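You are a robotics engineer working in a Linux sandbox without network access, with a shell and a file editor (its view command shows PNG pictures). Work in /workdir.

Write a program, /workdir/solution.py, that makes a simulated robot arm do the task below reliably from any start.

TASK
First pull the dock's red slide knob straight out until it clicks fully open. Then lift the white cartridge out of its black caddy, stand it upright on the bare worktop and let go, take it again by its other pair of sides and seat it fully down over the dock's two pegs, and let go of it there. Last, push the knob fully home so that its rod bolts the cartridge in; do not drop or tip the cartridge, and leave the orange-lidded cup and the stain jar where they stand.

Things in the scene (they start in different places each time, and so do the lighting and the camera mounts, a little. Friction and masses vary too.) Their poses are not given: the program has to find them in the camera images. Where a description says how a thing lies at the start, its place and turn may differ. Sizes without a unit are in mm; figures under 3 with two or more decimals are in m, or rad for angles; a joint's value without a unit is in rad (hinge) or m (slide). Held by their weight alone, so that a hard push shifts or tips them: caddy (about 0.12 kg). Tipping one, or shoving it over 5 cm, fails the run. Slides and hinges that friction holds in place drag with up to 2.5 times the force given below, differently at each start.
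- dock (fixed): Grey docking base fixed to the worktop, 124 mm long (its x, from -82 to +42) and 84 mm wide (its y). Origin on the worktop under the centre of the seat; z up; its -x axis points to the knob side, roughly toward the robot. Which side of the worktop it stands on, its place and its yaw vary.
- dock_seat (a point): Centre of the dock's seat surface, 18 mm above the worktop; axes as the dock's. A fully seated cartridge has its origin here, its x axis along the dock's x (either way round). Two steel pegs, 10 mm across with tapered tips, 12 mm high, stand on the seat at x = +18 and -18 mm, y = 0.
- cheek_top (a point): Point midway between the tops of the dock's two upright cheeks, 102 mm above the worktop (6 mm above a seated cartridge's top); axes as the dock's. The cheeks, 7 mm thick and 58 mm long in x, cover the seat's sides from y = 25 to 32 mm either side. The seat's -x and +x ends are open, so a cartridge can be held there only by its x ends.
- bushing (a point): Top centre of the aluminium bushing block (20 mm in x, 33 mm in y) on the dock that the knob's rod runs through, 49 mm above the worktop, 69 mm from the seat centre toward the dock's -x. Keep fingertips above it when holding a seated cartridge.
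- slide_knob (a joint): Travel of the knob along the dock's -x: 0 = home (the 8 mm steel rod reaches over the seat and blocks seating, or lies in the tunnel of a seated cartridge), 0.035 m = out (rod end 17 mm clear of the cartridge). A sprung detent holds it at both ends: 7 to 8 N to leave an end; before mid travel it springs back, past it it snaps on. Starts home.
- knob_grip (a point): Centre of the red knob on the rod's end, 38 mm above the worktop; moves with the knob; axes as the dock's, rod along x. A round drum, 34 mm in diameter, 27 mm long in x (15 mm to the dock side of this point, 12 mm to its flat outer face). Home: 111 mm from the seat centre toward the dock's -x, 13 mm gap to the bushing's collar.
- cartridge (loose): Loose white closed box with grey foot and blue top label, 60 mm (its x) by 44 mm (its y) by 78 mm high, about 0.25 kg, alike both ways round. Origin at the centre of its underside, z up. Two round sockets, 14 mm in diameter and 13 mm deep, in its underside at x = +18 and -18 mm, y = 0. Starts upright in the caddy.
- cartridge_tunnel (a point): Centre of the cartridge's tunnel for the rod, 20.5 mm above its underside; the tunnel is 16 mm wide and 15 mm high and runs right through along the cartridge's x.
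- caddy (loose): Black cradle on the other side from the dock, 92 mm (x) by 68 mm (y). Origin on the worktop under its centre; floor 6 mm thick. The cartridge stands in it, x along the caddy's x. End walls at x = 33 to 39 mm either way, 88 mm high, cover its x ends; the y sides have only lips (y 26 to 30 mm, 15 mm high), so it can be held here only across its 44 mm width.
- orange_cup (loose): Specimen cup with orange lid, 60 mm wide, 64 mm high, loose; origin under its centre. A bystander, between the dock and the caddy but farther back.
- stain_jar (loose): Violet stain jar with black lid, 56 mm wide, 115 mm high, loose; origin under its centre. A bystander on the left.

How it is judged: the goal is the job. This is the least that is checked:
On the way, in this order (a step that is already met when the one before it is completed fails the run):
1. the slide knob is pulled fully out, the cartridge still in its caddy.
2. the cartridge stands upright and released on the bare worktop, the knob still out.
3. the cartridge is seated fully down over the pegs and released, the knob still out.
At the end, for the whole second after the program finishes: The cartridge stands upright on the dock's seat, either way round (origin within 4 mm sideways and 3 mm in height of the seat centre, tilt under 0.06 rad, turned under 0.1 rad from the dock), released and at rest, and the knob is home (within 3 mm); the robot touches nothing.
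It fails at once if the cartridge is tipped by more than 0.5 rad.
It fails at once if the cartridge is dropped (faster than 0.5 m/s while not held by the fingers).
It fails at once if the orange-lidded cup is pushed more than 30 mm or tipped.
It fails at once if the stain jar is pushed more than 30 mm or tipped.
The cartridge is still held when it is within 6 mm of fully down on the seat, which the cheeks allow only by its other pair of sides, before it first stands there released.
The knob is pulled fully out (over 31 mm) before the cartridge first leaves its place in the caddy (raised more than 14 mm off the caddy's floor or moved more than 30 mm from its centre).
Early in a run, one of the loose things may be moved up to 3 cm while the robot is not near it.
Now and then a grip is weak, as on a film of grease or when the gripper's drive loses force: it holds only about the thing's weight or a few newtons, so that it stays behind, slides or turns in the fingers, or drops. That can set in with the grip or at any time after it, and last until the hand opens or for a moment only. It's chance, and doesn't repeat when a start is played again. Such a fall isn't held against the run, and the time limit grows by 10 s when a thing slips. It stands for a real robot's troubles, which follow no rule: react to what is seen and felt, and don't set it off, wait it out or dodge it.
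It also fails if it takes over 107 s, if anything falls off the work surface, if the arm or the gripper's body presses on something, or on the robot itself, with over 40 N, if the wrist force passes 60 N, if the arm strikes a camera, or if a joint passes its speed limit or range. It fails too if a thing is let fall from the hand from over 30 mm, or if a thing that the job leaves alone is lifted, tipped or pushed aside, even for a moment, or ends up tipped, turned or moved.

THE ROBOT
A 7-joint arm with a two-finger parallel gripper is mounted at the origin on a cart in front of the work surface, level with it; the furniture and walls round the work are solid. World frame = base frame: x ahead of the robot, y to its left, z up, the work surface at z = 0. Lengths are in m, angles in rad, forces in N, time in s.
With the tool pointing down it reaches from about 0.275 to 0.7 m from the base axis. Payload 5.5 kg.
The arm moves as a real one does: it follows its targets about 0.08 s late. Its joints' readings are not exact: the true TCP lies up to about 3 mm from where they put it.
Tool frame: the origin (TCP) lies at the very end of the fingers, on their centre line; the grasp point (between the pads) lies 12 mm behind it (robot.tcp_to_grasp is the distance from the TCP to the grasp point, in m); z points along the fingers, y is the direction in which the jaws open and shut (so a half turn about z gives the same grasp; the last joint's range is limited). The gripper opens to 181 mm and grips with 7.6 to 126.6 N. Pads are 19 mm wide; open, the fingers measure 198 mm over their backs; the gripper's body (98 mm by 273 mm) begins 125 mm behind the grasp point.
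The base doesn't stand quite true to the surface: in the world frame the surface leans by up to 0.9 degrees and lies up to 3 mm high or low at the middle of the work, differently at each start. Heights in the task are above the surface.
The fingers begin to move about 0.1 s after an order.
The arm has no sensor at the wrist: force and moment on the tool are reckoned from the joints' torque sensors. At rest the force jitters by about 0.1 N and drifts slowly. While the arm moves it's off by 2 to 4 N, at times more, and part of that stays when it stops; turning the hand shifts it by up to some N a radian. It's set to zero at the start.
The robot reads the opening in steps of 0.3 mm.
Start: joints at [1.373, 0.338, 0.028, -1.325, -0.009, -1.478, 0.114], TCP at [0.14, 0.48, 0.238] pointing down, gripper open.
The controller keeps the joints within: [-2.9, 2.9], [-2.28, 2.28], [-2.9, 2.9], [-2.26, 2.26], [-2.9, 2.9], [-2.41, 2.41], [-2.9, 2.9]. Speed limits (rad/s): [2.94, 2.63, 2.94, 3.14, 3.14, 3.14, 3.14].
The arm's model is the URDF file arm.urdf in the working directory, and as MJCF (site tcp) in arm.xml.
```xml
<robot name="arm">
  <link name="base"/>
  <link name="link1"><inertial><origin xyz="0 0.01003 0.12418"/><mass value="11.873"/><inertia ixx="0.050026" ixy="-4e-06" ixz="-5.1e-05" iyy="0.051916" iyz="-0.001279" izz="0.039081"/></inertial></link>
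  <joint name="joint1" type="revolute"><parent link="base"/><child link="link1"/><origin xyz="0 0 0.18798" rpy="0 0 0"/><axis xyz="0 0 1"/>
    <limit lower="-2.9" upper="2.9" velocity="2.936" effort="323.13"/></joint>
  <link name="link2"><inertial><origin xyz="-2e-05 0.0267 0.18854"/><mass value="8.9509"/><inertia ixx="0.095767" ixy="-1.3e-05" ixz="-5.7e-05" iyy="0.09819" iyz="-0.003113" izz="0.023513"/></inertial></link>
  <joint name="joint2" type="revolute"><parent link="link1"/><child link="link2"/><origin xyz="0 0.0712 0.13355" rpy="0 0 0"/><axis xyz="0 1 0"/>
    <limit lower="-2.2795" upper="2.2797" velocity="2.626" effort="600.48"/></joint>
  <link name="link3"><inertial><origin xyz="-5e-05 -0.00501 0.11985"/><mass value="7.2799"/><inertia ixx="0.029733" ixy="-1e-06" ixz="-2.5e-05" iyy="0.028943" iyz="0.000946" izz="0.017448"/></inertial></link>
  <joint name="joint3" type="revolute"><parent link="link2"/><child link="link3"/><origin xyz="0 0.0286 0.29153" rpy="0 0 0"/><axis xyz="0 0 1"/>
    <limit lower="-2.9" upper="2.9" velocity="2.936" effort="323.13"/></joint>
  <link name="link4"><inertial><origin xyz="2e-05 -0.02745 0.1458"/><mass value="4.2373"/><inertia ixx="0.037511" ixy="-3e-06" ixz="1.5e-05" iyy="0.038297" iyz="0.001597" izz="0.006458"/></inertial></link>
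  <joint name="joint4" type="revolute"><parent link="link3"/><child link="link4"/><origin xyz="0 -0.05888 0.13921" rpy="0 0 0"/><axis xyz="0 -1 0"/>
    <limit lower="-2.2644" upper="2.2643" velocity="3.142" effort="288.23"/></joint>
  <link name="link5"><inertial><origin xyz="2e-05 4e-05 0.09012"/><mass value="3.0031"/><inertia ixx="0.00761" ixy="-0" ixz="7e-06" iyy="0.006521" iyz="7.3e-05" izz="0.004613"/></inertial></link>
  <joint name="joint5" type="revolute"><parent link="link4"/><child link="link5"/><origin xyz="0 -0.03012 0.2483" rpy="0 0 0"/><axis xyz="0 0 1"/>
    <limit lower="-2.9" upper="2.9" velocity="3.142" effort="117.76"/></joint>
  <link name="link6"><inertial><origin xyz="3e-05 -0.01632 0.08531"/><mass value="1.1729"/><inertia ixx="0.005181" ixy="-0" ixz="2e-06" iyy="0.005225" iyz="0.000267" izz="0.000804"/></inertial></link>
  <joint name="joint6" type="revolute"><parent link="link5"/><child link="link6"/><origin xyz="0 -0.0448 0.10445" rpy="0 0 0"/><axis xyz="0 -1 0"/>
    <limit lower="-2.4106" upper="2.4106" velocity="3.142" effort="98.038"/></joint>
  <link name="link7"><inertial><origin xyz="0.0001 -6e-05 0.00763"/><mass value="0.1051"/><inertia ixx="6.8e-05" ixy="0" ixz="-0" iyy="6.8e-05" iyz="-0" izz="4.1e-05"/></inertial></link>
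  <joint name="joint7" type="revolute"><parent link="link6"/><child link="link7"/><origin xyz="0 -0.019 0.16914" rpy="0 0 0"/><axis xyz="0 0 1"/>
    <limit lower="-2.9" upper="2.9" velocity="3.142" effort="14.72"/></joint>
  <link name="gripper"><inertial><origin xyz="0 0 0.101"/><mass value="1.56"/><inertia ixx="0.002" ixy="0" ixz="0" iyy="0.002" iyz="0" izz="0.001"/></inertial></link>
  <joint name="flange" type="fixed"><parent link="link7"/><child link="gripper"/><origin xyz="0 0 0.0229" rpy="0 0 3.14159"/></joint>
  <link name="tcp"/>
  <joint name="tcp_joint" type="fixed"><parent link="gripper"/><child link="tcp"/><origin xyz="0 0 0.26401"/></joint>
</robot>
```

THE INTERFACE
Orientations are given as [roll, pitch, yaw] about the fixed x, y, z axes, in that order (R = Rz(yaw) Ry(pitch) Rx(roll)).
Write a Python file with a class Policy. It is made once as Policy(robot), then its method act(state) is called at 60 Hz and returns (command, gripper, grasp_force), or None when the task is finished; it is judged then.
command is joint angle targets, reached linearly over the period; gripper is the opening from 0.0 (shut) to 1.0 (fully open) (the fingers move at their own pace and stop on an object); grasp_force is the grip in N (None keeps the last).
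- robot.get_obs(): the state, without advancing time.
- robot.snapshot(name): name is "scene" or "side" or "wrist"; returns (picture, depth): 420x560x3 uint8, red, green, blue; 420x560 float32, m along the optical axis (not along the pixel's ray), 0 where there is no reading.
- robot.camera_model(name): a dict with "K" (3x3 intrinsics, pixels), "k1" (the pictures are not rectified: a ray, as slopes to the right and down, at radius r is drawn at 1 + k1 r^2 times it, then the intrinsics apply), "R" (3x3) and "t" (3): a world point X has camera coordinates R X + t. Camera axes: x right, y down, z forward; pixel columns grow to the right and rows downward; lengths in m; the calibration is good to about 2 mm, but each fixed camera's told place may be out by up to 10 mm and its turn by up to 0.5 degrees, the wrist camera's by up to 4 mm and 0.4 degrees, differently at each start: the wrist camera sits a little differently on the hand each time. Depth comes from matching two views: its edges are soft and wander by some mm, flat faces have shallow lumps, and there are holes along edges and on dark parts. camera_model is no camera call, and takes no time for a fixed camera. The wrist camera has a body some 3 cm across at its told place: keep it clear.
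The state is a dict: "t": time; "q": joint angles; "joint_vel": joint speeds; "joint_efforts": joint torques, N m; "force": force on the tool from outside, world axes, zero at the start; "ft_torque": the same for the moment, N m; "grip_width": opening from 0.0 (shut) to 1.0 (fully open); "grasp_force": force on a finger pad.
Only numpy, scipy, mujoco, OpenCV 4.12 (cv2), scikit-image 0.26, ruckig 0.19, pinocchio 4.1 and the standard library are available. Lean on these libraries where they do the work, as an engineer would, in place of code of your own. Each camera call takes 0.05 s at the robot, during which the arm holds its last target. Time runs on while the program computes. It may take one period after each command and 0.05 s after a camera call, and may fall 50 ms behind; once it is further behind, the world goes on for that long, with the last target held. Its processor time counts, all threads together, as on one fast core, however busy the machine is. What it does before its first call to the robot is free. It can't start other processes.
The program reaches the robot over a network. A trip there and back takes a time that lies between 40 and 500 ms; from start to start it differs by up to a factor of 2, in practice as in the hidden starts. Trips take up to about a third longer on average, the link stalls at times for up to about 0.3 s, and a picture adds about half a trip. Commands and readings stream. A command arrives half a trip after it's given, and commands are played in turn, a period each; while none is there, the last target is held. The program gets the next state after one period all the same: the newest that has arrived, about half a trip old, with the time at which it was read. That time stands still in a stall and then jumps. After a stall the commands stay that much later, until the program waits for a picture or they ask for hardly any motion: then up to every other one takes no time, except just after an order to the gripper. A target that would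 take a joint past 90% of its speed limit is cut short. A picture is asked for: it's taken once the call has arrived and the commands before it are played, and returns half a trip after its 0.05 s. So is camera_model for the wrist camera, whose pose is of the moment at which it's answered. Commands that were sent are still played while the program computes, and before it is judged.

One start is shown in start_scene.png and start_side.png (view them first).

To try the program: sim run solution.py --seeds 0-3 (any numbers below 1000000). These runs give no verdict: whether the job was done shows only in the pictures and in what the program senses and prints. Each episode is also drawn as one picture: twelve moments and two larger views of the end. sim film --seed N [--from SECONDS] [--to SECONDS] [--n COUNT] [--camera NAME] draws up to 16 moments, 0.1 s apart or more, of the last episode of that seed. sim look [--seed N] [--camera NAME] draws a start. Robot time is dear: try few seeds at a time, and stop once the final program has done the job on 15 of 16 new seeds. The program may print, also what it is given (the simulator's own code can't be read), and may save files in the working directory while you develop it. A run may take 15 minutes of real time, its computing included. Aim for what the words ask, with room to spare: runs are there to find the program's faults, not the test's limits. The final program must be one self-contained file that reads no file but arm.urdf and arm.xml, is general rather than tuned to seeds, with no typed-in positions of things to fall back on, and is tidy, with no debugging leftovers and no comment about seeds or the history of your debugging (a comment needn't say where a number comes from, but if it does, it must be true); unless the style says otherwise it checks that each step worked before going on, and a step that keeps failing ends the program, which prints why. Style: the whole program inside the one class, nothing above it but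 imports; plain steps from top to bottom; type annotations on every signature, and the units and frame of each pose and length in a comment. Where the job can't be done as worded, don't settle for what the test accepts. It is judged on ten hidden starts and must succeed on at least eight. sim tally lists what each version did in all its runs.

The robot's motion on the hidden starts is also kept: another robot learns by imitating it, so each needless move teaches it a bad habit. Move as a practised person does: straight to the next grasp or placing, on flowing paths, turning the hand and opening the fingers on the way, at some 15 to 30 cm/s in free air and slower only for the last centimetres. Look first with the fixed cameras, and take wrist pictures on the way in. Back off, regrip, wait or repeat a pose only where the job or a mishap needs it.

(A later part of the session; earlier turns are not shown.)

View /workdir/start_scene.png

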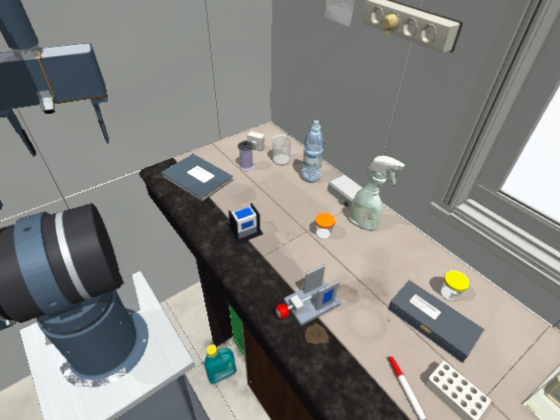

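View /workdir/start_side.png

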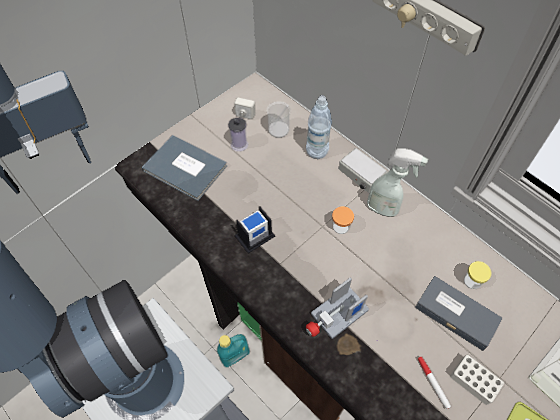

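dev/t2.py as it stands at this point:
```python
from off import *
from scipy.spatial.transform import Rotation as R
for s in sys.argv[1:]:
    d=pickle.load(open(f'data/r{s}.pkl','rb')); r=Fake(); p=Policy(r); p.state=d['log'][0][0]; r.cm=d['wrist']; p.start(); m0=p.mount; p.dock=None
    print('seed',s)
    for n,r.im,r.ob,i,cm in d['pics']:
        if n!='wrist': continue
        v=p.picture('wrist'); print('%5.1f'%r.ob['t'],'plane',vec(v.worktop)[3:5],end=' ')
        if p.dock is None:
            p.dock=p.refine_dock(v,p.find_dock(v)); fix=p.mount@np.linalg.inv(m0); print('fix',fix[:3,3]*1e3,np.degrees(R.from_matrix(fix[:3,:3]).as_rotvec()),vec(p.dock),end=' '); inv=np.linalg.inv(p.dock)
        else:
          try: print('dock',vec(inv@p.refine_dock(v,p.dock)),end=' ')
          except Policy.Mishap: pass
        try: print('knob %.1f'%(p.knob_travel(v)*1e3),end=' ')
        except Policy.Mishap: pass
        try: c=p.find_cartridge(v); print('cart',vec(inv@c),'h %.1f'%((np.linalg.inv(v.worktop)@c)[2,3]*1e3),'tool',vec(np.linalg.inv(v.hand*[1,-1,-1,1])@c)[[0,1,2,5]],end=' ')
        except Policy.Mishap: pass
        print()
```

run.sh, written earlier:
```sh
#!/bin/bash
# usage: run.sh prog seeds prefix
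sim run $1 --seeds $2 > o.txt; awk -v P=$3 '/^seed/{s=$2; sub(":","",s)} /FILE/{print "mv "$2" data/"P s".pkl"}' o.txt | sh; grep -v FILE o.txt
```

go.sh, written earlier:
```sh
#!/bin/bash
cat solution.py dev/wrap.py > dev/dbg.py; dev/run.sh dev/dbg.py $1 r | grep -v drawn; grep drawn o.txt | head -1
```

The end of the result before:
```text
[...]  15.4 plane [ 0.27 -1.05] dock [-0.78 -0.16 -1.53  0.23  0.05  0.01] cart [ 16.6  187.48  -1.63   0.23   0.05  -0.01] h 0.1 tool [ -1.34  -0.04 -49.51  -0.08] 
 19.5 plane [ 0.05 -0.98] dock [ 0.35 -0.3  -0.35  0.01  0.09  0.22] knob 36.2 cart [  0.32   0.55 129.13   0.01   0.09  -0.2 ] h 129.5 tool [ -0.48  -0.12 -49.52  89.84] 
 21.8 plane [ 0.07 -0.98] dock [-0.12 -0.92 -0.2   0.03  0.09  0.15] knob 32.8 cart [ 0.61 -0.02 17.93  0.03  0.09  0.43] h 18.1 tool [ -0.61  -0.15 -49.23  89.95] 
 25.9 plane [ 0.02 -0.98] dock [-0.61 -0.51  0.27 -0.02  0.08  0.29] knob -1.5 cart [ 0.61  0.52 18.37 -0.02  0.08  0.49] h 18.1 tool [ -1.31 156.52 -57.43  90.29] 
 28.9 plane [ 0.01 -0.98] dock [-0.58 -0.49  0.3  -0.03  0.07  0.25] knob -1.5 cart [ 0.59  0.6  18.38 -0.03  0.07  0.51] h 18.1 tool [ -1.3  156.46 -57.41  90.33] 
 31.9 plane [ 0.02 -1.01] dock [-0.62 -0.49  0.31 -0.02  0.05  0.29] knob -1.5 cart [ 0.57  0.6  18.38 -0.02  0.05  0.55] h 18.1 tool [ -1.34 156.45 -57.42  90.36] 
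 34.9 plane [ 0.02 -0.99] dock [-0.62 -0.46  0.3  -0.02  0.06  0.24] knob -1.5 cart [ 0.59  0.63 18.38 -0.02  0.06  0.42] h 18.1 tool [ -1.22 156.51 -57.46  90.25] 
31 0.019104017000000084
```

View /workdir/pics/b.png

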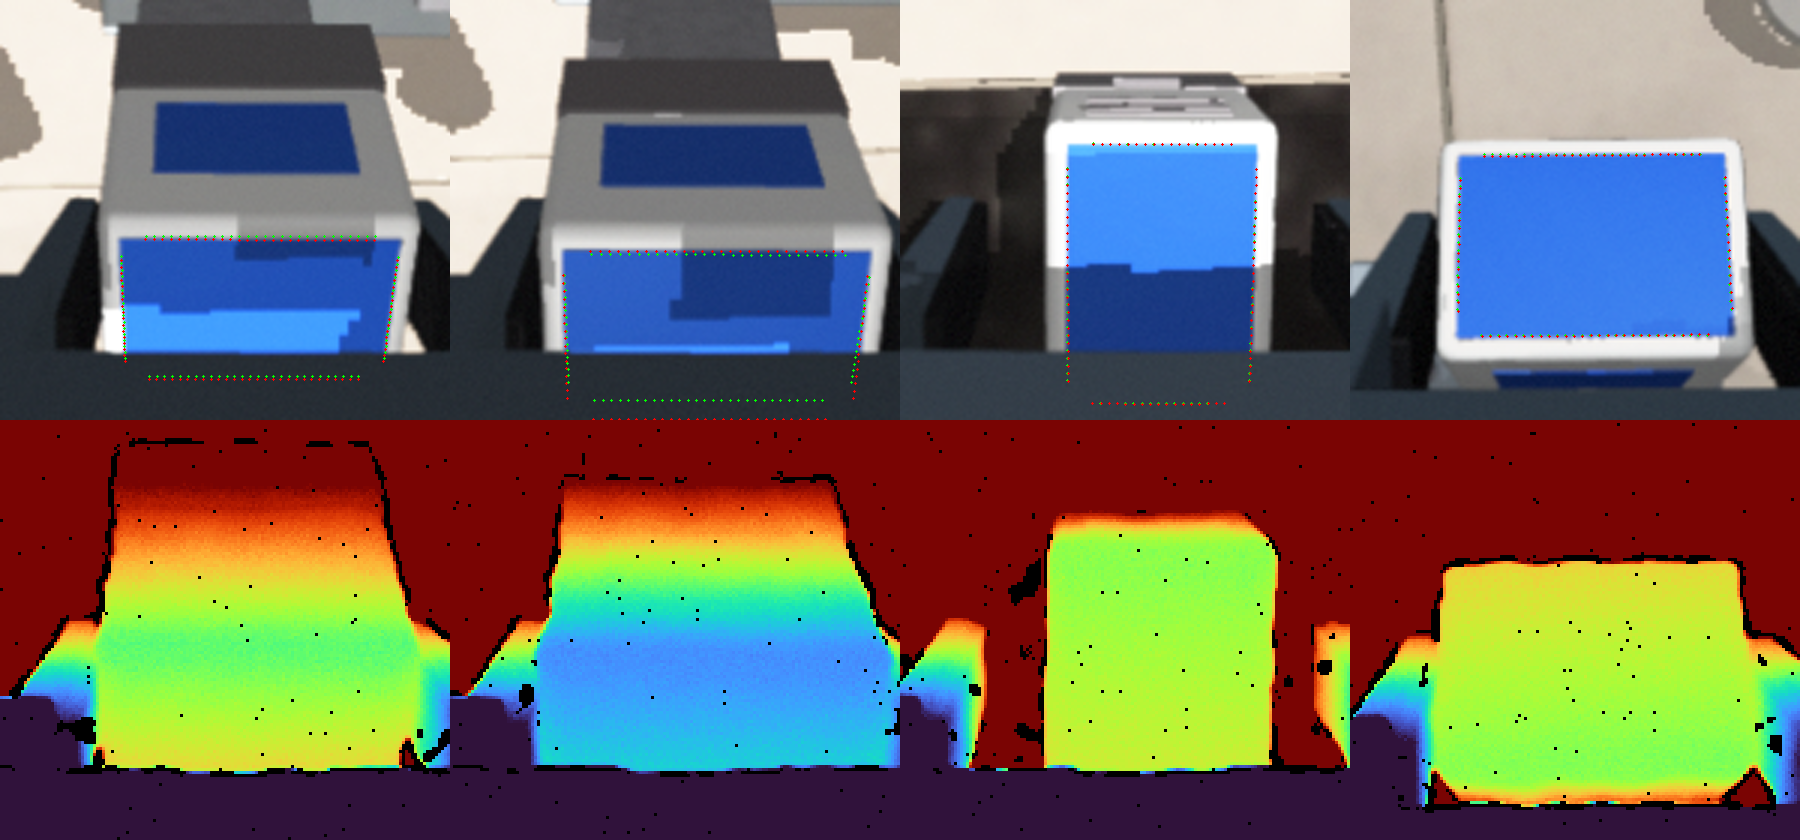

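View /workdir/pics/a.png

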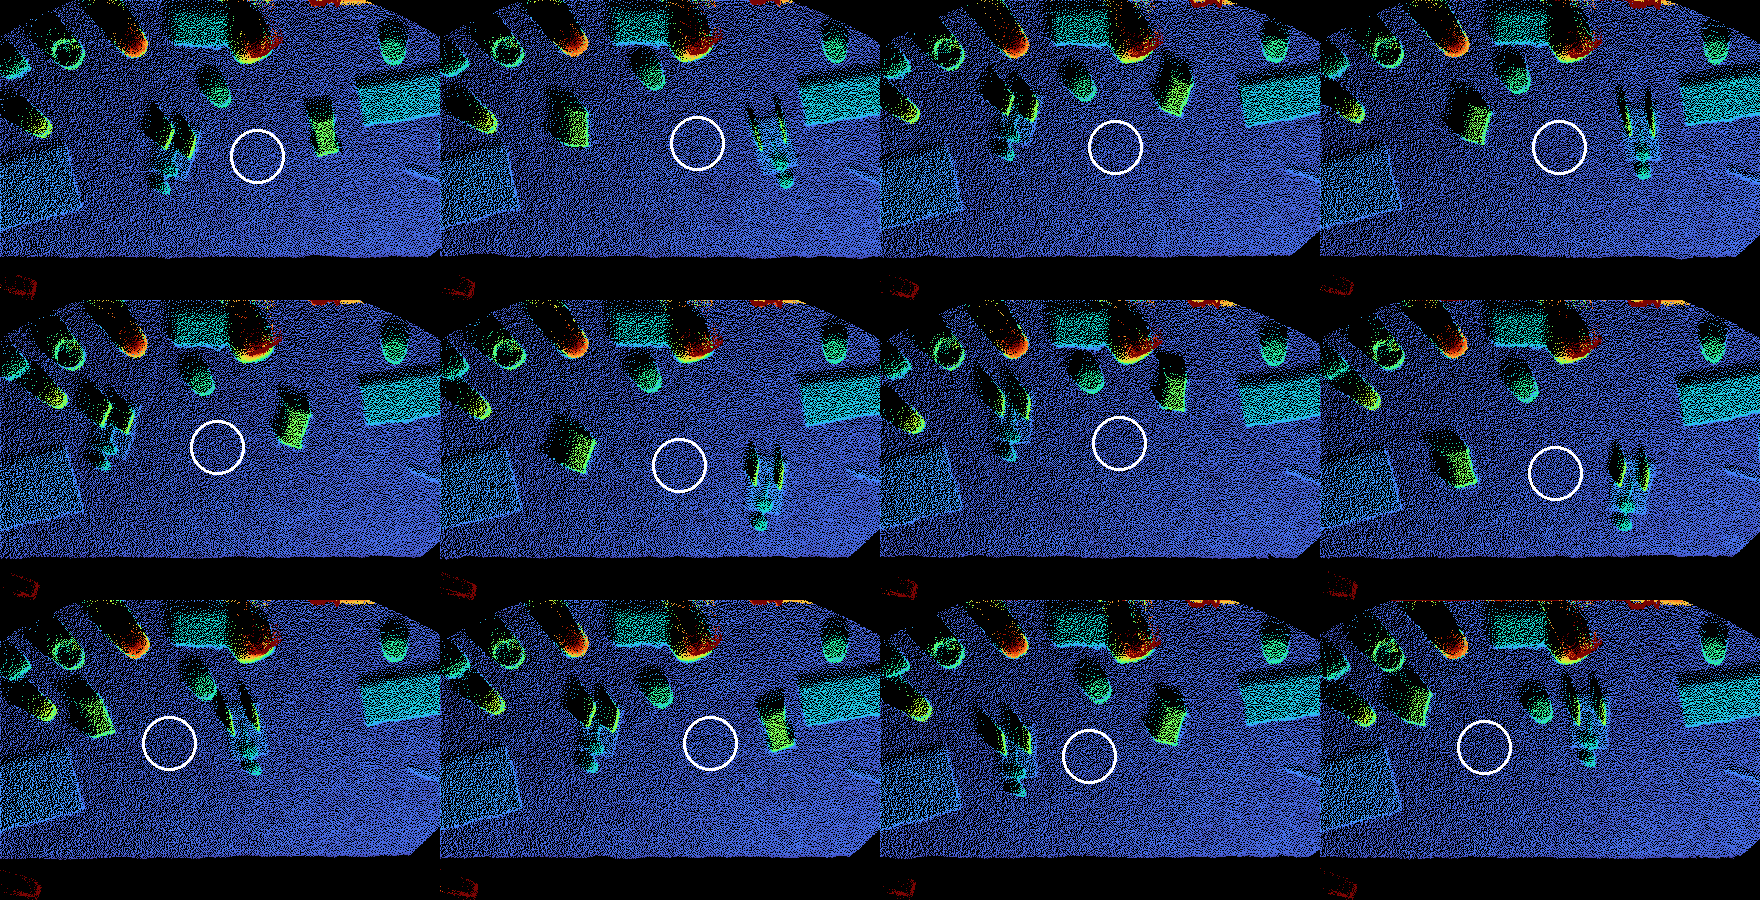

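```bash
cd /workdir; cat solution.py dev/wrap.py dev/fault.py > dev/flt.py; dev/run.sh dev/flt.py 31 r | grep -v drawn; dev/go.sh 40-47; OMP_NUM_THREADS=1 python dev/t2.py 40 41 42 43 44 45 46 47| awk '/seed/{n=0;print;next}{n++; if(n>=4&&n!=7)print}' | sed 's/plane \[[^]]*\]//' | cut -c1-190
```

```bash
cd /workdir; sed -n 1,330p solution.py; awk 'length>120' solution.py | wc -l
```

```text
seed 31: ran (39.02 s, 0.46 s of it while the program computed)
  peaks (forces smoothed over 0.04 s; joint_speed as a share of its limit): {'wrist_N': 19.2, 'joint_speed': 0.38}
  printed:
    FAULT a 5.9
    pull_knob, try 1: the knob is only -2 mm out
    FAULT b 15.0
    stand_cartridge, try 1: the cartridge slipped out of the fingers
    lean 0.4
    FAULT c 24.2
    seat_cartridge, try 1: the cartridge slipped out of the fingers
    lean 0.4
    FAULT d 32.1
    Done: the cartridge is seated and the knob is home.
1 run
seed 40: ran (26.44 s, 0.33 s of it while the program computed)
  peaks (forces smoothed over 0.04 s; joint_speed as a share of its limit): {'wrist_N': 26.97, 'joint_speed': 0.54}
  printed:
    Done: the cartridge is seated and the knob is home.
seed 41: ran (25.62 s, 0.41 s of it while the program computed)
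  peaks (forces smoothed over 0.04 s; joint_speed as a share of its limit): {'wrist_N': 31.52, 'joint_speed': 0.54}
  printed:
    Done: the cartridge is seated and the knob is home.
seed 42: ran (25.98 s, 0.33 s of it while the program computed)
  peaks (forces smoothed over 0.04 s; joint_speed as a share of its limit): {'wrist_N': 26.26, 'joint_speed': 0.6}
  printed:
    lean -0.2
    Done: the cartridge is seated and the knob is home.
seed 43: ran (25.34 s, 0.39 s of it while the program computed)
  peaks (forces smoothed over 0.04 s; joint_speed as a share of its limit): {'wrist_N': 20.96, 'joint_speed': 0.54}
  printed:
    Done: the cartridge is seated and the knob is home.
seed 44: ran (26.32 s, 0.37 s of it while the program computed)
  peaks (forces smoothed over 0.04 s; joint_speed as a share of its limit): {'wrist_N': 25.06, 'joint_speed': 0.54}
  printed:
    Done: the cartridge is seated and the knob is home.
seed 45: ran (26.86 s, 0.38 s of it while the program computed)
  peaks (forces smoothed over 0.04 s; joint_speed as a share of its limit): {'wrist_N': 26.14, 'joint_speed': 0.54}
  printed:
    Done: the cartridge is seated and the knob is home.
seed 46: ran (26.05 s, 0.36 s of it while the program computed)
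  peaks (forces smoothed over 0.04 s; joint_speed as a share of its limit): {'wrist_N': 22.74, 'joint_speed': 0.54}
  printed:
    Done: the cartridge is seated and the knob is home.
seed 47: ran (27.78 s, 0.36 s of it while the program computed)
  peaks (forces smoothed over 0.04 s; joint_speed as a share of its limit): {'wrist_N': 29.0, 'joint_speed': 0.65}
  printed:
    lean -0.4
    Done: the cartridge is seated and the knob is home.
8 run
seed 40 drawn, picture: /workdir/pics/film_43_40.png
seed 40
 14.5  dock [-0.97 -0.56 -1.73  0.19  0.08  0.19] cart [-113.5   157.48   -1.39    0.19    0.08   -0.06] h 0.2 tool [ -2.16  -0.43 -50.96   0.04] 
 18.6  dock [ 0.53 -0.33 -0.16  0.01 -0.01  0.12] knob 35.5 cart [ -0.04   0.19 130.29   0.01  -0.01  -0.16] h 130.4 tool [ -0.27  -0.14 -48.96  89.92] 
 20.8  dock [ 0.33 -1.11  0.06  0.02  0.02  0.04] knob 35.8 cart [ 0.82 -0.41 18.43  0.02  0.02  0.34] h 18.4 tool [ -0.22  -0.13 -48.74  90.12] 
seed 41
 13.8  dock [-0.15 -1.5  -0.18 -0.07 -0.07 -0.14] cart [ -46.31 -177.13   -0.5    -0.07   -0.07    0.17] h -0.0 tool [  0.16  -0.   -49.99   0.18] 
 17.8  dock [ 2.44  0.71  0.24 -0.35 -0.33 -0.11] knob 36.7 cart [  0.34   0.22 130.93  -0.35  -0.33  -0.13] h 130.7 tool [  0.41  -0.61 -49.69 -90.18] 
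 20.1  dock [ 1.93  0.17  0.01 -0.36 -0.31 -0.25] knob 34.8 cart [ 2.31  0.66 17.94 -0.36 -0.31 -0.13] h 17.9 tool [  0.38  -0.62 -49.67 -90.2 ] 
seed 42
 13.8  dock [-1.9  -0.76 -0.4   0.09 -0.05 -0.09] knob 33.8 cart [-142.57 -173.43   -0.1     0.09   -0.05    0.07] h 0.2 tool [ -2.14   0.1  -51.08   0.06] 
 18.2  dock [ 1.29  0.47  0.25 -0.17 -0.2   0.32] knob 36.0 cart [ -0.57  -0.99 125.88  -0.17  -0.2   -0.08] h 125.6 tool [-13.73  -0.39 -53.76 -90.06] 
 20.4  dock [ 1.   -0.21  0.36 -0.17 -0.19 -0.  ] knob 35.4 cart [ 1.02  1.18 18.55 -0.17 -0.19  0.43] h 18.2 tool [-13.52  -0.35 -53.67 -90.01] 
seed 43
 13.3  dock [ 0.5  -0.98  0.53 -0.05 -0.06 -0.  ] cart [ -37.11 -164.03    0.57   -0.05   -0.06   -0.04] h 0.2 tool [ -0.34   0.07 -49.81  -0.08] 
 17.4  dock [ 0.47  0.96 -0.25 -0.11 -0.25 -0.38] knob 34.9 cart [ -0.14   0.25 130.33  -0.11  -0.25  -0.19] h 130.6 tool [  1.42  -0.31 -49.54 -90.24] 
 19.7  dock [ 0.47  0.26  0.08 -0.1  -0.23 -0.19] knob 35.5 cart [ 0.56  0.86 18.32 -0.1  -0.23 -0.24] h 18.2 tool [  1.32  -0.31 -49.28 -90.15] 
seed 44
 14.1  dock [ 0.56 -1.16  0.27 -0.07 -0.03 -0.17] knob 15.9 cart [-115.46 -148.34    0.03   -0.07   -0.03    0.1 ] h -0.0 tool [ -0.26   0.02 -50.4    0.05] 
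 18.1  dock [ 0.57  1.03  0.16  0.07 -0.27  0.03] knob 35.6 cart [ -0.61   0.59 131.72   0.07  -0.27  -0.2 ] h 131.6 tool [ -0.99  -0.34 -49.63  89.83] 
 20.6  dock [ 0.89  0.03  0.07  0.07 -0.25 -0.18] knob 34.8 cart [ 0.66  1.01 18.02  0.07 -0.25  0.03] h 17.9 tool [ -0.94  -0.34 -49.57  89.81] 
seed 45
 14.4  dock [ 0.02 -1.95  1.08 -0.06 -0.06  0.  ] cart [ -46.56 -199.06    0.87   -0.06   -0.06    0.02] h 0.1 tool [ -0.69  -1.35 -50.69   0.01] 
 18.7  dock [ 1.08 -0.    0.09 -0.06 -0.05  0.02] knob 37.0 cart [ -0.68   1.44 132.25  -0.06  -0.05  -0.26] h 132.2 tool [ -0.17   0.17 -49.99  89.71] 
 21.2  dock [ 0.94 -0.87  0.08 -0.06 -0.05  0.01] knob 34.7 cart [ 1.53  0.06 18.11 -0.06 -0.05  0.22] h 18.0 tool [ -0.26   0.09 -49.95  89.83] 
seed 46
 14.2  dock [-0.66 -1.76  0.65 -0.   -0.03  0.  ] cart [ -84.2  -179.09    0.66   -0.     -0.03   -0.17] h 0.1 tool [ -2.16   0.03 -51.63  -0.18] 
 18.4  dock [ 0.36 -0.31  0.16 -0.   -0.01  0.02] knob 35.3 cart [ -0.77   0.36 119.7   -0.    -0.01   0.23] h 119.5 tool [  0.09   0.05 -63.04 -89.84] 
 20.6  dock [ 0.63 -0.64  0.21 -0.01 -0.01  0.13] knob 35.4 cart [ 0.36 -0.57 18.34 -0.01 -0.01  0.02] h 18.1 tool [  0.11   0.04 -62.93 -89.86] 
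seed 47
 14.6  cart [  -0.95 -313.79    0.24   -0.05   -0.12   -0.16] h 0.1 tool [ -1.04  -0.77 -49.99  -0.17] 
 19.4  knob 32.0 cart [ -0.93   0.6  131.37  -0.34  -0.25   0.1 ] h 130.3 tool [-22.89  -0.41 -44.95 -89.83] 
 21.8  knob 33.8 cart [ 0.05  0.29 18.9  -0.35 -0.22 -0.16] h 18.0 tool [-22.6   -0.81 -44.59 -89.85]
```

```text
from collections.abc import Generator
from types import SimpleNamespace
from typing import Any

import cv2
import mujoco
import numpy as np
from scipy import ndimage
from scipy.optimize import least_squares
from scipy.spatial.transform import Rotation


class Policy:
    """Unbolts the dock, regrips the cartridge on the worktop, seats it and bolts it in.

    Lengths are in m, angles in rad, forces in N and times in s. A pose is a 4x4 matrix, in the
    world frame unless its comment names another. A hand pose is the pose of the TCP.
    """

    Command = tuple[np.ndarray, float, float]  # joint targets [rad], opening 0..1, grip [N]
    Steps = Generator[Command, None, None]  # yields one command per period
    Leg = tuple[np.ndarray, float]  # hand pose [world] to pass, speed on the way there [m/s]

    class Mishap(Exception):
        """A step did not work; the message says why."""

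    # Dock [m, dock frame]
    SEAT_Z = 0.018
    PEG_TOP_Z = 0.030
    CHEEK_TOP_Z = 0.102
    KNOB_X = -0.111  # centre of the knob when home
    KNOB_FACE_X = -0.123  # its outer face when home
    KNOB_Z = 0.038
    KNOB_WIDTH = 0.034
    KNOB_TRAVEL = 0.035

    # Cartridge [m, cartridge frame]
    LENGTH, WIDTH, HEIGHT = 0.060, 0.044, 0.078
    LABEL, LABEL_Z = (0.0512, 0.0352), 0.0787  # the blue top label's size and height, as measured in wrist pictures
    CADDY_FLOOR_Z, CADDY_TOP_Z = 0.006, 0.088  # above the worktop

    # Hand [m, tool frame]; the faces are as measured in wrist pictures
    FULL_OPENING = 0.181
    BODY_HALF = (0.049, 0.137)  # half sizes in x and y
    BODY_Z = -0.137
    BODY_FACE_X = 0.0320
    KNUCKLE_FACE_X = 0.0153
    FINGER_FACE_X = 0.0092
    PAD_TOP_Z = -0.0775
    FINGER_BACK = 0.0100  # from a pad to the finger's back, where it meets the knob

    # Joint servos, as identified from joint torques
    STIFFNESS = np.array([4400.0, 8400.0, np.inf, 4000.0, 1500.0, 1320.0, np.inf])  # [N m/rad]; inf: left alone
    DRY_FRICTION = np.array([15.5, 31.0, 0.0, 21.7, 6.5, 4.5, 0.0])  # [N m]
    VISCOUS_FRICTION = np.array([18.0, 25.0, 0.0, 10.0, 1.5, 1.3, 0.0])  # [N m s/rad]
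    DAMPING_TIME = np.array([0.08, 0.07, 0.05, 0.05, 0.03, 0.03, 0.03])  # [s]
    INTEGRAL_TIME = 0.24  # [s]
    INTEGRAL_SPEED = 0.3  # they integrate only out of contact and below this joint speed [rad/s]

    # Way of working
    PERIOD = 1 / 60  # [s]
    FAST, NEAR, SLOW = 0.28, 0.15, 0.035  # free air, close to things, last centimetres [m/s]
    TURN_SPEEDS = np.array([0.5, 0.5, 1.7])  # roll and pitch swing the whole wrist, yaw does not [rad/s]
    TRAVEL_Z = 0.135  # fingertips above the worktop, clear of the dock, caddy and jar [m]
    GRIP_DEPTH = 0.028  # fingertips below the cartridge's top [m]
    PLAY = 0.016  # opening beyond a thing's width when the fingers pass it [m]
    KNOB_GRIP, CARTRIDGE_GRIP = 20.0, 12.0  # light enough to slide before anything jams [N]
    TRIES = 5

    def __init__(self, robot: Any) -> None:
        self.robot = robot
        self.model = mujoco.MjModel.from_xml_path("arm.xml")
        self.data = mujoco.MjData(self.model)
        self.state: dict[str, Any] = {}
        self.steps = self.job()

    def act(self, state: dict[str, Any]) -> Command | None:
        self.state = state
        return next(self.steps, None)

    # ------------------------------------------------------------------ the job

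    def job(self) -> Steps:
        """Does the steps in order, each until it has worked or has failed too often."""
        self.start()
        for step in (self.survey, self.pull_knob, self.stand_cartridge, self.seat_cartridge, self.push_knob):
            for attempt in range(1, self.TRIES + 1):
                try:
                    yield from step()
                    break
                except self.Mishap as mishap:
                    print(f"{step.__name__}, try {attempt}: {mishap}")
            else:
                print(f"Stopped: {step.__name__} failed {self.TRIES} times.")
                return
        print("Done: the cartridge is seated and the knob is home.")

    def start(self) -> None:
        """Takes over the arm as it stands and asks where the wrist camera sits on the hand."""
        self.joints = self.state["q"].copy()  # planned joint angles [rad]
        self.hand = self.forward(self.joints)  # planned hand pose [world]
        self.opening = self.FULL_OPENING  # ordered opening [m]
        self.grip = self.KNOB_GRIP  # ordered grip [N]
        self.speeds = np.zeros(7)  # planned joint speeds [rad/s]
        self.boost = np.zeros(7)  # torque fed forward through the joint targets [N m]
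        self.carried = np.zeros(7)  # torque that the servos' integrators carry [N m]
        self.wrist = self.robot.camera_model("wrist")
        self.mount = np.linalg.inv(self.hand) @ self.camera_pose(self.wrist)  # camera [tool frame]
        self.calibrated = False
        self.cameras = ["side", "scene"]

    def survey(self) -> Steps:
        """Finds the dock, the cartridge and everything else roughly, with one fixed camera or else the other."""
        self.cameras.reverse()
        view = self.picture(self.cameras[-1])
        self.rough_dock = self.find_dock(view)  # [world]
        label, _ = self.find_label(view, np.abs(view.heights - self.CADDY_FLOOR_Z - self.HEIGHT) < 0.008, cut=0.0)
        self.whereabouts = self.facing(label, 0.0)  # where to look for the cartridge [world]
        near = (np.linalg.norm(view.points[..., :2], axis=2) < 0.95) & (view.heights < 0.4)
        self.scenery = np.c_[view.points[near][:, :2], view.heights[near]]  # x, y [m, world], height [m]
        self.dock: np.ndarray | None = None  # [world]
        self.cartridge: np.ndarray | None = None  # where it was last seen standing, if still there [world]
        yield from self.wait(self.PERIOD)

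    def pull_knob(self) -> Steps:
        """Takes the knob across its drum, draws it out along its rod, lets go and sees that it stays out."""
        legs = []
        if self.dock is None:
            yield from self.locate_dock()
            legs.append((self.reach(self.dock, self.KNOB_X, 0.07), self.NEAR))
        else:
            yield from self.release(self.KNOB_WIDTH + self.PLAY)
        x, z = self.KNOB_X - 0.001, self.KNOB_Z - 0.007  # fingertips on the knob [m, dock frame]
        yield from self.move(legs + [(self.reach(self.dock, x, z), 2 * self.SLOW)])
        yield from self.grasp(self.KNOB_WIDTH, self.KNOB_GRIP)
        yield from self.move([(self.reach(self.dock, x - self.KNOB_TRAVEL, z), 2 * self.SLOW)], tied=True)
        yield from self.release(self.WIDTH + self.PLAY)
        travel = self.knob_travel(self.picture("wrist"))
        if travel < self.KNOB_TRAVEL - 0.004:
            raise self.Mishap(f"the knob is only {travel * 1000:.0f} mm out")

    def locate_dock(self) -> Steps:
        """Swings round the arm's base to above the knob and measures the dock from there."""
        above = self.reach(self.rough_dock, self.KNOB_X, self.TRAVEL_Z)  # [world]
        above[2, 3] = self.TRAVEL_Z  # the base is truer to the worktop's height than a fixed camera is
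        halfway = self.between(self.hand, above, 0.5)  # [world]
        halfway[:2, 3] *= max(1.0, 0.38 / np.linalg.norm(halfway[:2, 3]))
        yield from self.move([(halfway, self.FAST), (above, self.FAST)], self.KNOB_WIDTH + 2 * self.PLAY)
        view = yield from self.look()
        self.dock = self.refine_dock(view, self.find_dock(view))
        self.worktop = view.worktop  # [world]
        self.opening = self.KNOB_WIDTH + self.PLAY
        drift = self.dock[:2, 3] - self.rough_dock[:2, 3]  # the fixed camera's error [m, world]
        self.scenery[:, :2] += drift
        self.whereabouts[:2, 3] += drift

    def stand_cartridge(self) -> Steps:
        """Takes the cartridge across its width, lifts it out and stands it on a free spot, square to the dock."""
        view = yield from self.locate_cartridge(self.WIDTH)
        spot = self.free_spot(view)  # [world]
        cartridge = self.facing(self.cartridge, self.yaw(self.hand))  # [world]
        grip = self.cartridge_grip(cartridge, 0.0)  # hand [cartridge frame]
        yield from self.take(cartridge @ grip, self.WIDTH)

        over = self.at_height(spot @ grip, self.CADDY_TOP_Z + self.HEIGHT)  # [world]
        yield from self.move(self.climb(over, self.CADDY_TOP_Z + self.HEIGHT - 0.02)[:-1] + [
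            (self.between(self.at_height(self.hand, self.CADDY_TOP_Z + self.HEIGHT), over, 0.75), self.FAST),
            (spot @ self.offset(z=0.06) @ grip, self.FAST),
            (spot @ self.offset(z=0.012) @ grip, self.NEAR),
            (spot @ self.offset(z=-0.0002) @ grip, self.SLOW)], holding=self.WIDTH)
        self.whereabouts = spot
        yield from self.wait(0.1)
        yield from self.release(np.hypot(self.LENGTH, self.WIDTH) + self.PLAY)
        view = self.picture("wrist")
        self.cartridge = self.find_cartridge(view)
        on_worktop = np.linalg.inv(view.worktop) @ self.cartridge  # [worktop frame]
        if abs(on_worktop[2, 3]) > 0.004 or on_worktop[2, 2] < np.cos(0.1):
            raise self.Mishap("the cartridge does not stand flat on the worktop")

    def seat_cartridge(self) -> Steps:
        """Takes the cartridge by its ends, lowers it over the pegs, sees that it is down and lets go."""
        if not self.holds(self.LENGTH):
            if self.cartridge is None:
                yield from self.locate_cartridge(self.LENGTH)
            bearing = np.arctan2(self.dock[1, 3], self.dock[0, 3])  # the quarter turn that suits the last joint
            grip = self.cartridge_grip(self.dock @ self.offset(z=self.SEAT_Z),
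                                       np.copysign(np.pi / 2, bearing - self.yaw(self.dock)))
            yield from self.take(self.cartridge @ grip, self.LENGTH)
            self.in_hand = grip  # hand [cartridge frame]

        # However far the cartridge may slide in the fingers, it clears the cheeks from this height.
        over = self.at_height(self.dock @ self.in_hand, self.CHEEK_TOP_Z + self.HEIGHT)  # [world]
        yield from self.move(self.climb(over, self.CHEEK_TOP_Z + self.HEIGHT - 0.03), holding=self.LENGTH)
        view = yield from self.look()
        self.check_hold(self.LENGTH)
        self.dock = self.resight_dock(view)
        self.in_hand = np.linalg.inv(self.find_cartridge(view)) @ view.hand

        yield from self.move([(self.dock @ self.offset(z=z) @ self.in_hand, speed) for z, speed in (
            (self.CHEEK_TOP_Z + 0.008, 2 * self.SLOW),
            (self.PEG_TOP_Z + 0.008, 0.12),
            (self.SEAT_Z - 0.0005, self.SLOW))], holding=self.LENGTH, limit=20.0)
        view = yield from self.look()
        self.check_hold(self.LENGTH)
        self.check_seated(view)
        yield from self.release(self.LENGTH + self.PLAY)

    def push_knob(self) -> Steps:
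        """Pushes the knob home with the shut fingers, draws back and sees that it stays there."""
        local = np.linalg.inv(self.dock) @ self.hand  # [dock frame]
        yaw = np.copysign(np.pi / 2, self.yaw(local))
        home = self.KNOB_FACE_X - self.FINGER_BACK  # fingertips at the end of the push [m, dock frame]
        behind, z = home - self.KNOB_TRAVEL - 0.013, self.KNOB_Z - 0.004
        legs = []
        if local[0, 3] > self.KNOB_X:
            legs = [(self.at_height(self.hand, self.CHEEK_TOP_Z + 0.016), self.NEAR),
                    (self.reach(self.dock, self.KNOB_X, self.CHEEK_TOP_Z + 0.012, yaw), self.FAST)]
        self.grip = self.KNOB_GRIP
        yield from self.move(legs + [(self.reach(self.dock, behind, 0.075, yaw), self.FAST),
                                     (self.reach(self.dock, behind, z, yaw), self.NEAR),
                                     (self.reach(self.dock, home - 0.015, z, yaw), 2 * self.SLOW),
                                     (self.reach(self.dock, home - 0.001, z, yaw), self.SLOW)],
                             opening=0.0, opening_from=0.6 * bool(legs), limit=30.0)
        yield from self.move([(self.reach(self.dock, home - 0.015, z + 0.005, yaw), 2 * self.SLOW),
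                              (self.reach(self.dock, home - 0.025, 0.075, yaw), self.NEAR)])
        travel = self.knob_travel((yield from self.look()))
        if travel > 0.004:
            raise self.Mishap(f"the knob is still {travel * 1000:.0f} mm out")

    # ------------------------------------------------------------------ parts of steps

    def locate_cartridge(self, across: float) -> Generator[Command, None, SimpleNamespace]:
        """Looks down on where the cartridge should be, the fingers open for a grip across [m]."""
        if self.opening == 0.0:
            yield from self.release(across + self.PLAY)
        yaw = self.yaw(self.whereabouts) if across == self.WIDTH else self.yaw(self.hand)
        spot = self.facing(self.standing(self.worktop, self.whereabouts[:3, 3], yaw), self.yaw(self.hand))  # [world]
        yield from self.move(self.climb(self.reach(spot, -0.01, self.TRAVEL_Z), 0.075), across + self.PLAY)
        view = yield from self.look()
        self.worktop = view.worktop
        self.cartridge = self.find_cartridge(view)
        return view

    def take(self, hand: np.ndarray, across: float) -> Steps:
        """Brings the hand to a pose [world] on the cartridge and grips it across a width [m]."""
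        top = self.HEIGHT + self.height(self.cartridge)  # above the worktop [m]
        self.whereabouts, self.cartridge = self.cartridge, None
        legs = [(self.at_height(hand, top + 0.012), self.NEAR)] if self.height(self.hand) > top else []
        yield from self.move(legs + [(hand, 0.1)], limit=20.0)
        yield from self.grasp(across, self.CARTRIDGE_GRIP)

    def cartridge_grip(self, cartridge: np.ndarray, yaw: float) -> np.ndarray:
        """A hand pose [cartridge frame] at a yaw [rad] that leans no more about the jaws' axis than keeps
        the gripper's body off tall things when the cartridge is at the given pose [world]."""
        tall = self.scenery[self.scenery[:, 2] > 0.15]
        tall = np.c_[tall[:, :2], tall[:, 2] + self.worktop[2, 3] - tall[:, :2] @ self.worktop[:2, 2]]  # [m, world]
        behind = self.robot.tcp_to_grasp  # [m]
        options = []
        for lean in (0.0, 0.1, -0.1, 0.2, -0.2, 0.3, -0.3, 0.4, -0.4, 0.5, -0.5):
            grip = (self.offset(z=self.HEIGHT - self.GRIP_DEPTH + behind, pitch=lean, yaw=yaw)
                    @ self.offset(z=-behind, roll=np.pi))
            x, y, z = self.apply(np.linalg.inv(cartridge @ grip), tall).T  # [m, tool frame]
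            outside = np.maximum([np.abs(x) - self.BODY_HALF[0], np.abs(y) - self.BODY_HALF[1], z - self.BODY_Z], 0)
            options.append((np.linalg.norm(outside, axis=0).min(initial=0.015), grip))
        return max(options, key=lambda option: option[0])[1]

    def free_spot(self, view: SimpleNamespace) -> np.ndarray:
        """A pose [world] on bare worktop, on the way to the dock, with room for the open fingers to turn."""
        cell = 0.01  # [m]
        bins = np.arange(0.2, 0.9, cell), np.arange(-0.6, 0.6, cell)  # [m, world]
        low = view.steady & (view.heights < self.TRAVEL_Z - 0.015)
        seen = np.vstack([self.scenery, np.c_[view.points[low][:, :2], view.heights[low]]])
        flat = np.histogram2d(*seen[np.abs(seen[:, 2]) < 0.006, :2].T, bins)[0] > 0
        raised = np.histogram2d(*seen[seen[:, 2] > 0.012, :2].T, bins)[0] > 1
        tall = np.histogram2d(*seen[seen[:, 2] > 0.17, :2].T, bins)[0] > 1  # in the way of the gripper's body
        room = np.minimum(ndimage.distance_transform_edt(ndimage.binary_closing(flat) & ~raised) * cell,
                          ndimage.distance_transform_edt(~tall) * cell - 0.08)  # [m]
        spots = np.stack(np.meshgrid(*(edges[:-1] + cell / 2 for edges in bins), indexing="ij"), axis=2)
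        way = sum(np.linalg.norm(spots - end[:2, 3], axis=2) for end in (self.cartridge, self.dock))
        radius = np.linalg.norm(spots, axis=2)
        cost = way + 10 * np.maximum(0.12 - room, 0) + ((radius < 0.38) | (radius > 0.64))
        best = np.unravel_index(cost.argmin(), cost.shape)
        if room[best] < 0.07:
            raise self.Mishap("there is no free spot on the worktop")
        return self.standing(view.worktop, np.r_[spots[best], 0.0], self.yaw(self.dock))

    def check_seated(self, view: SimpleNamespace) -> None:
        """Raises a mishap unless the picture shows the cartridge down on the seat."""
        cartridge = self.find_cartridge(view)  # [world]
        aside = np.linalg.norm((np.linalg.inv(self.dock) @ cartridge)[:2, 3])  # [m]
        above = (np.linalg.inv(view.worktop) @ cartridge)[2, 3] - self.SEAT_Z  # [m]
        if aside > 0.006 or abs(above) > 0.0035:
            raise self.Mishap(f"the cartridge is {aside * 1000:.0f} mm beside and {above * 1000:.0f} mm above its seat")

    # ------------------------------------------------------------------ fingers

    def width(self) -> float:
        """The fingers' opening as last read [m]."""
        return self.state["grip_width"] * self.FULL_OPENING

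    def holds(self, across: float) -> bool:
        """Whether the fingers are shut on something of this width [m]."""
        return self.opening == 0.0 and abs(self.width() - across) < 0.004

    def check_hold(self, across: float) -> None:
        """Raises a mishap, and notes where to look, if the cartridge is no longer held across this width [m]."""
        if not self.holds(across):
            self.whereabouts = self.forward(self.state["q"]) @ self.offset(x=-0.025)  # the camera looks toward +x
            raise self.Mishap("the cartridge slipped out of the fingers")

    def grasp(self, across: float, force: float) -> Steps:
        """Shuts the fingers with a force [N] and feels that they grip something of this width [m]."""
        self.opening, self.grip = 0.0, force
        for _ in range(round(1.5 / self.PERIOD)):
            yield self.command(self.joints)
            if self.holds(across) and self.state["grasp_force"] > 0.7 * force:
                return
        felt = f"{self.width() * 1000:.0f} mm with {self.state['grasp_force']:.0f} N"
        yield from self.release(across + self.PLAY)
        raise self.Mishap(f"no sound grip: the fingers hold {felt}")

    def release(self, opening: float) -> Steps:
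        """Opens the fingers [m] and gives them the time to get well on their way."""
        self.opening = opening
        yield from self.wait(0.25 if self.width() > 0.025 else 0.45)

    # ------------------------------------------------------------------ moving

    def reach(self, owner: np.ndarray, x: float, z: float, yaw: float = 0.0) -> np.ndarray:
        """The hand pose [world] pointing down at x, z [m] and a yaw [rad] in the frame of an owner's pose [world]."""
0
```

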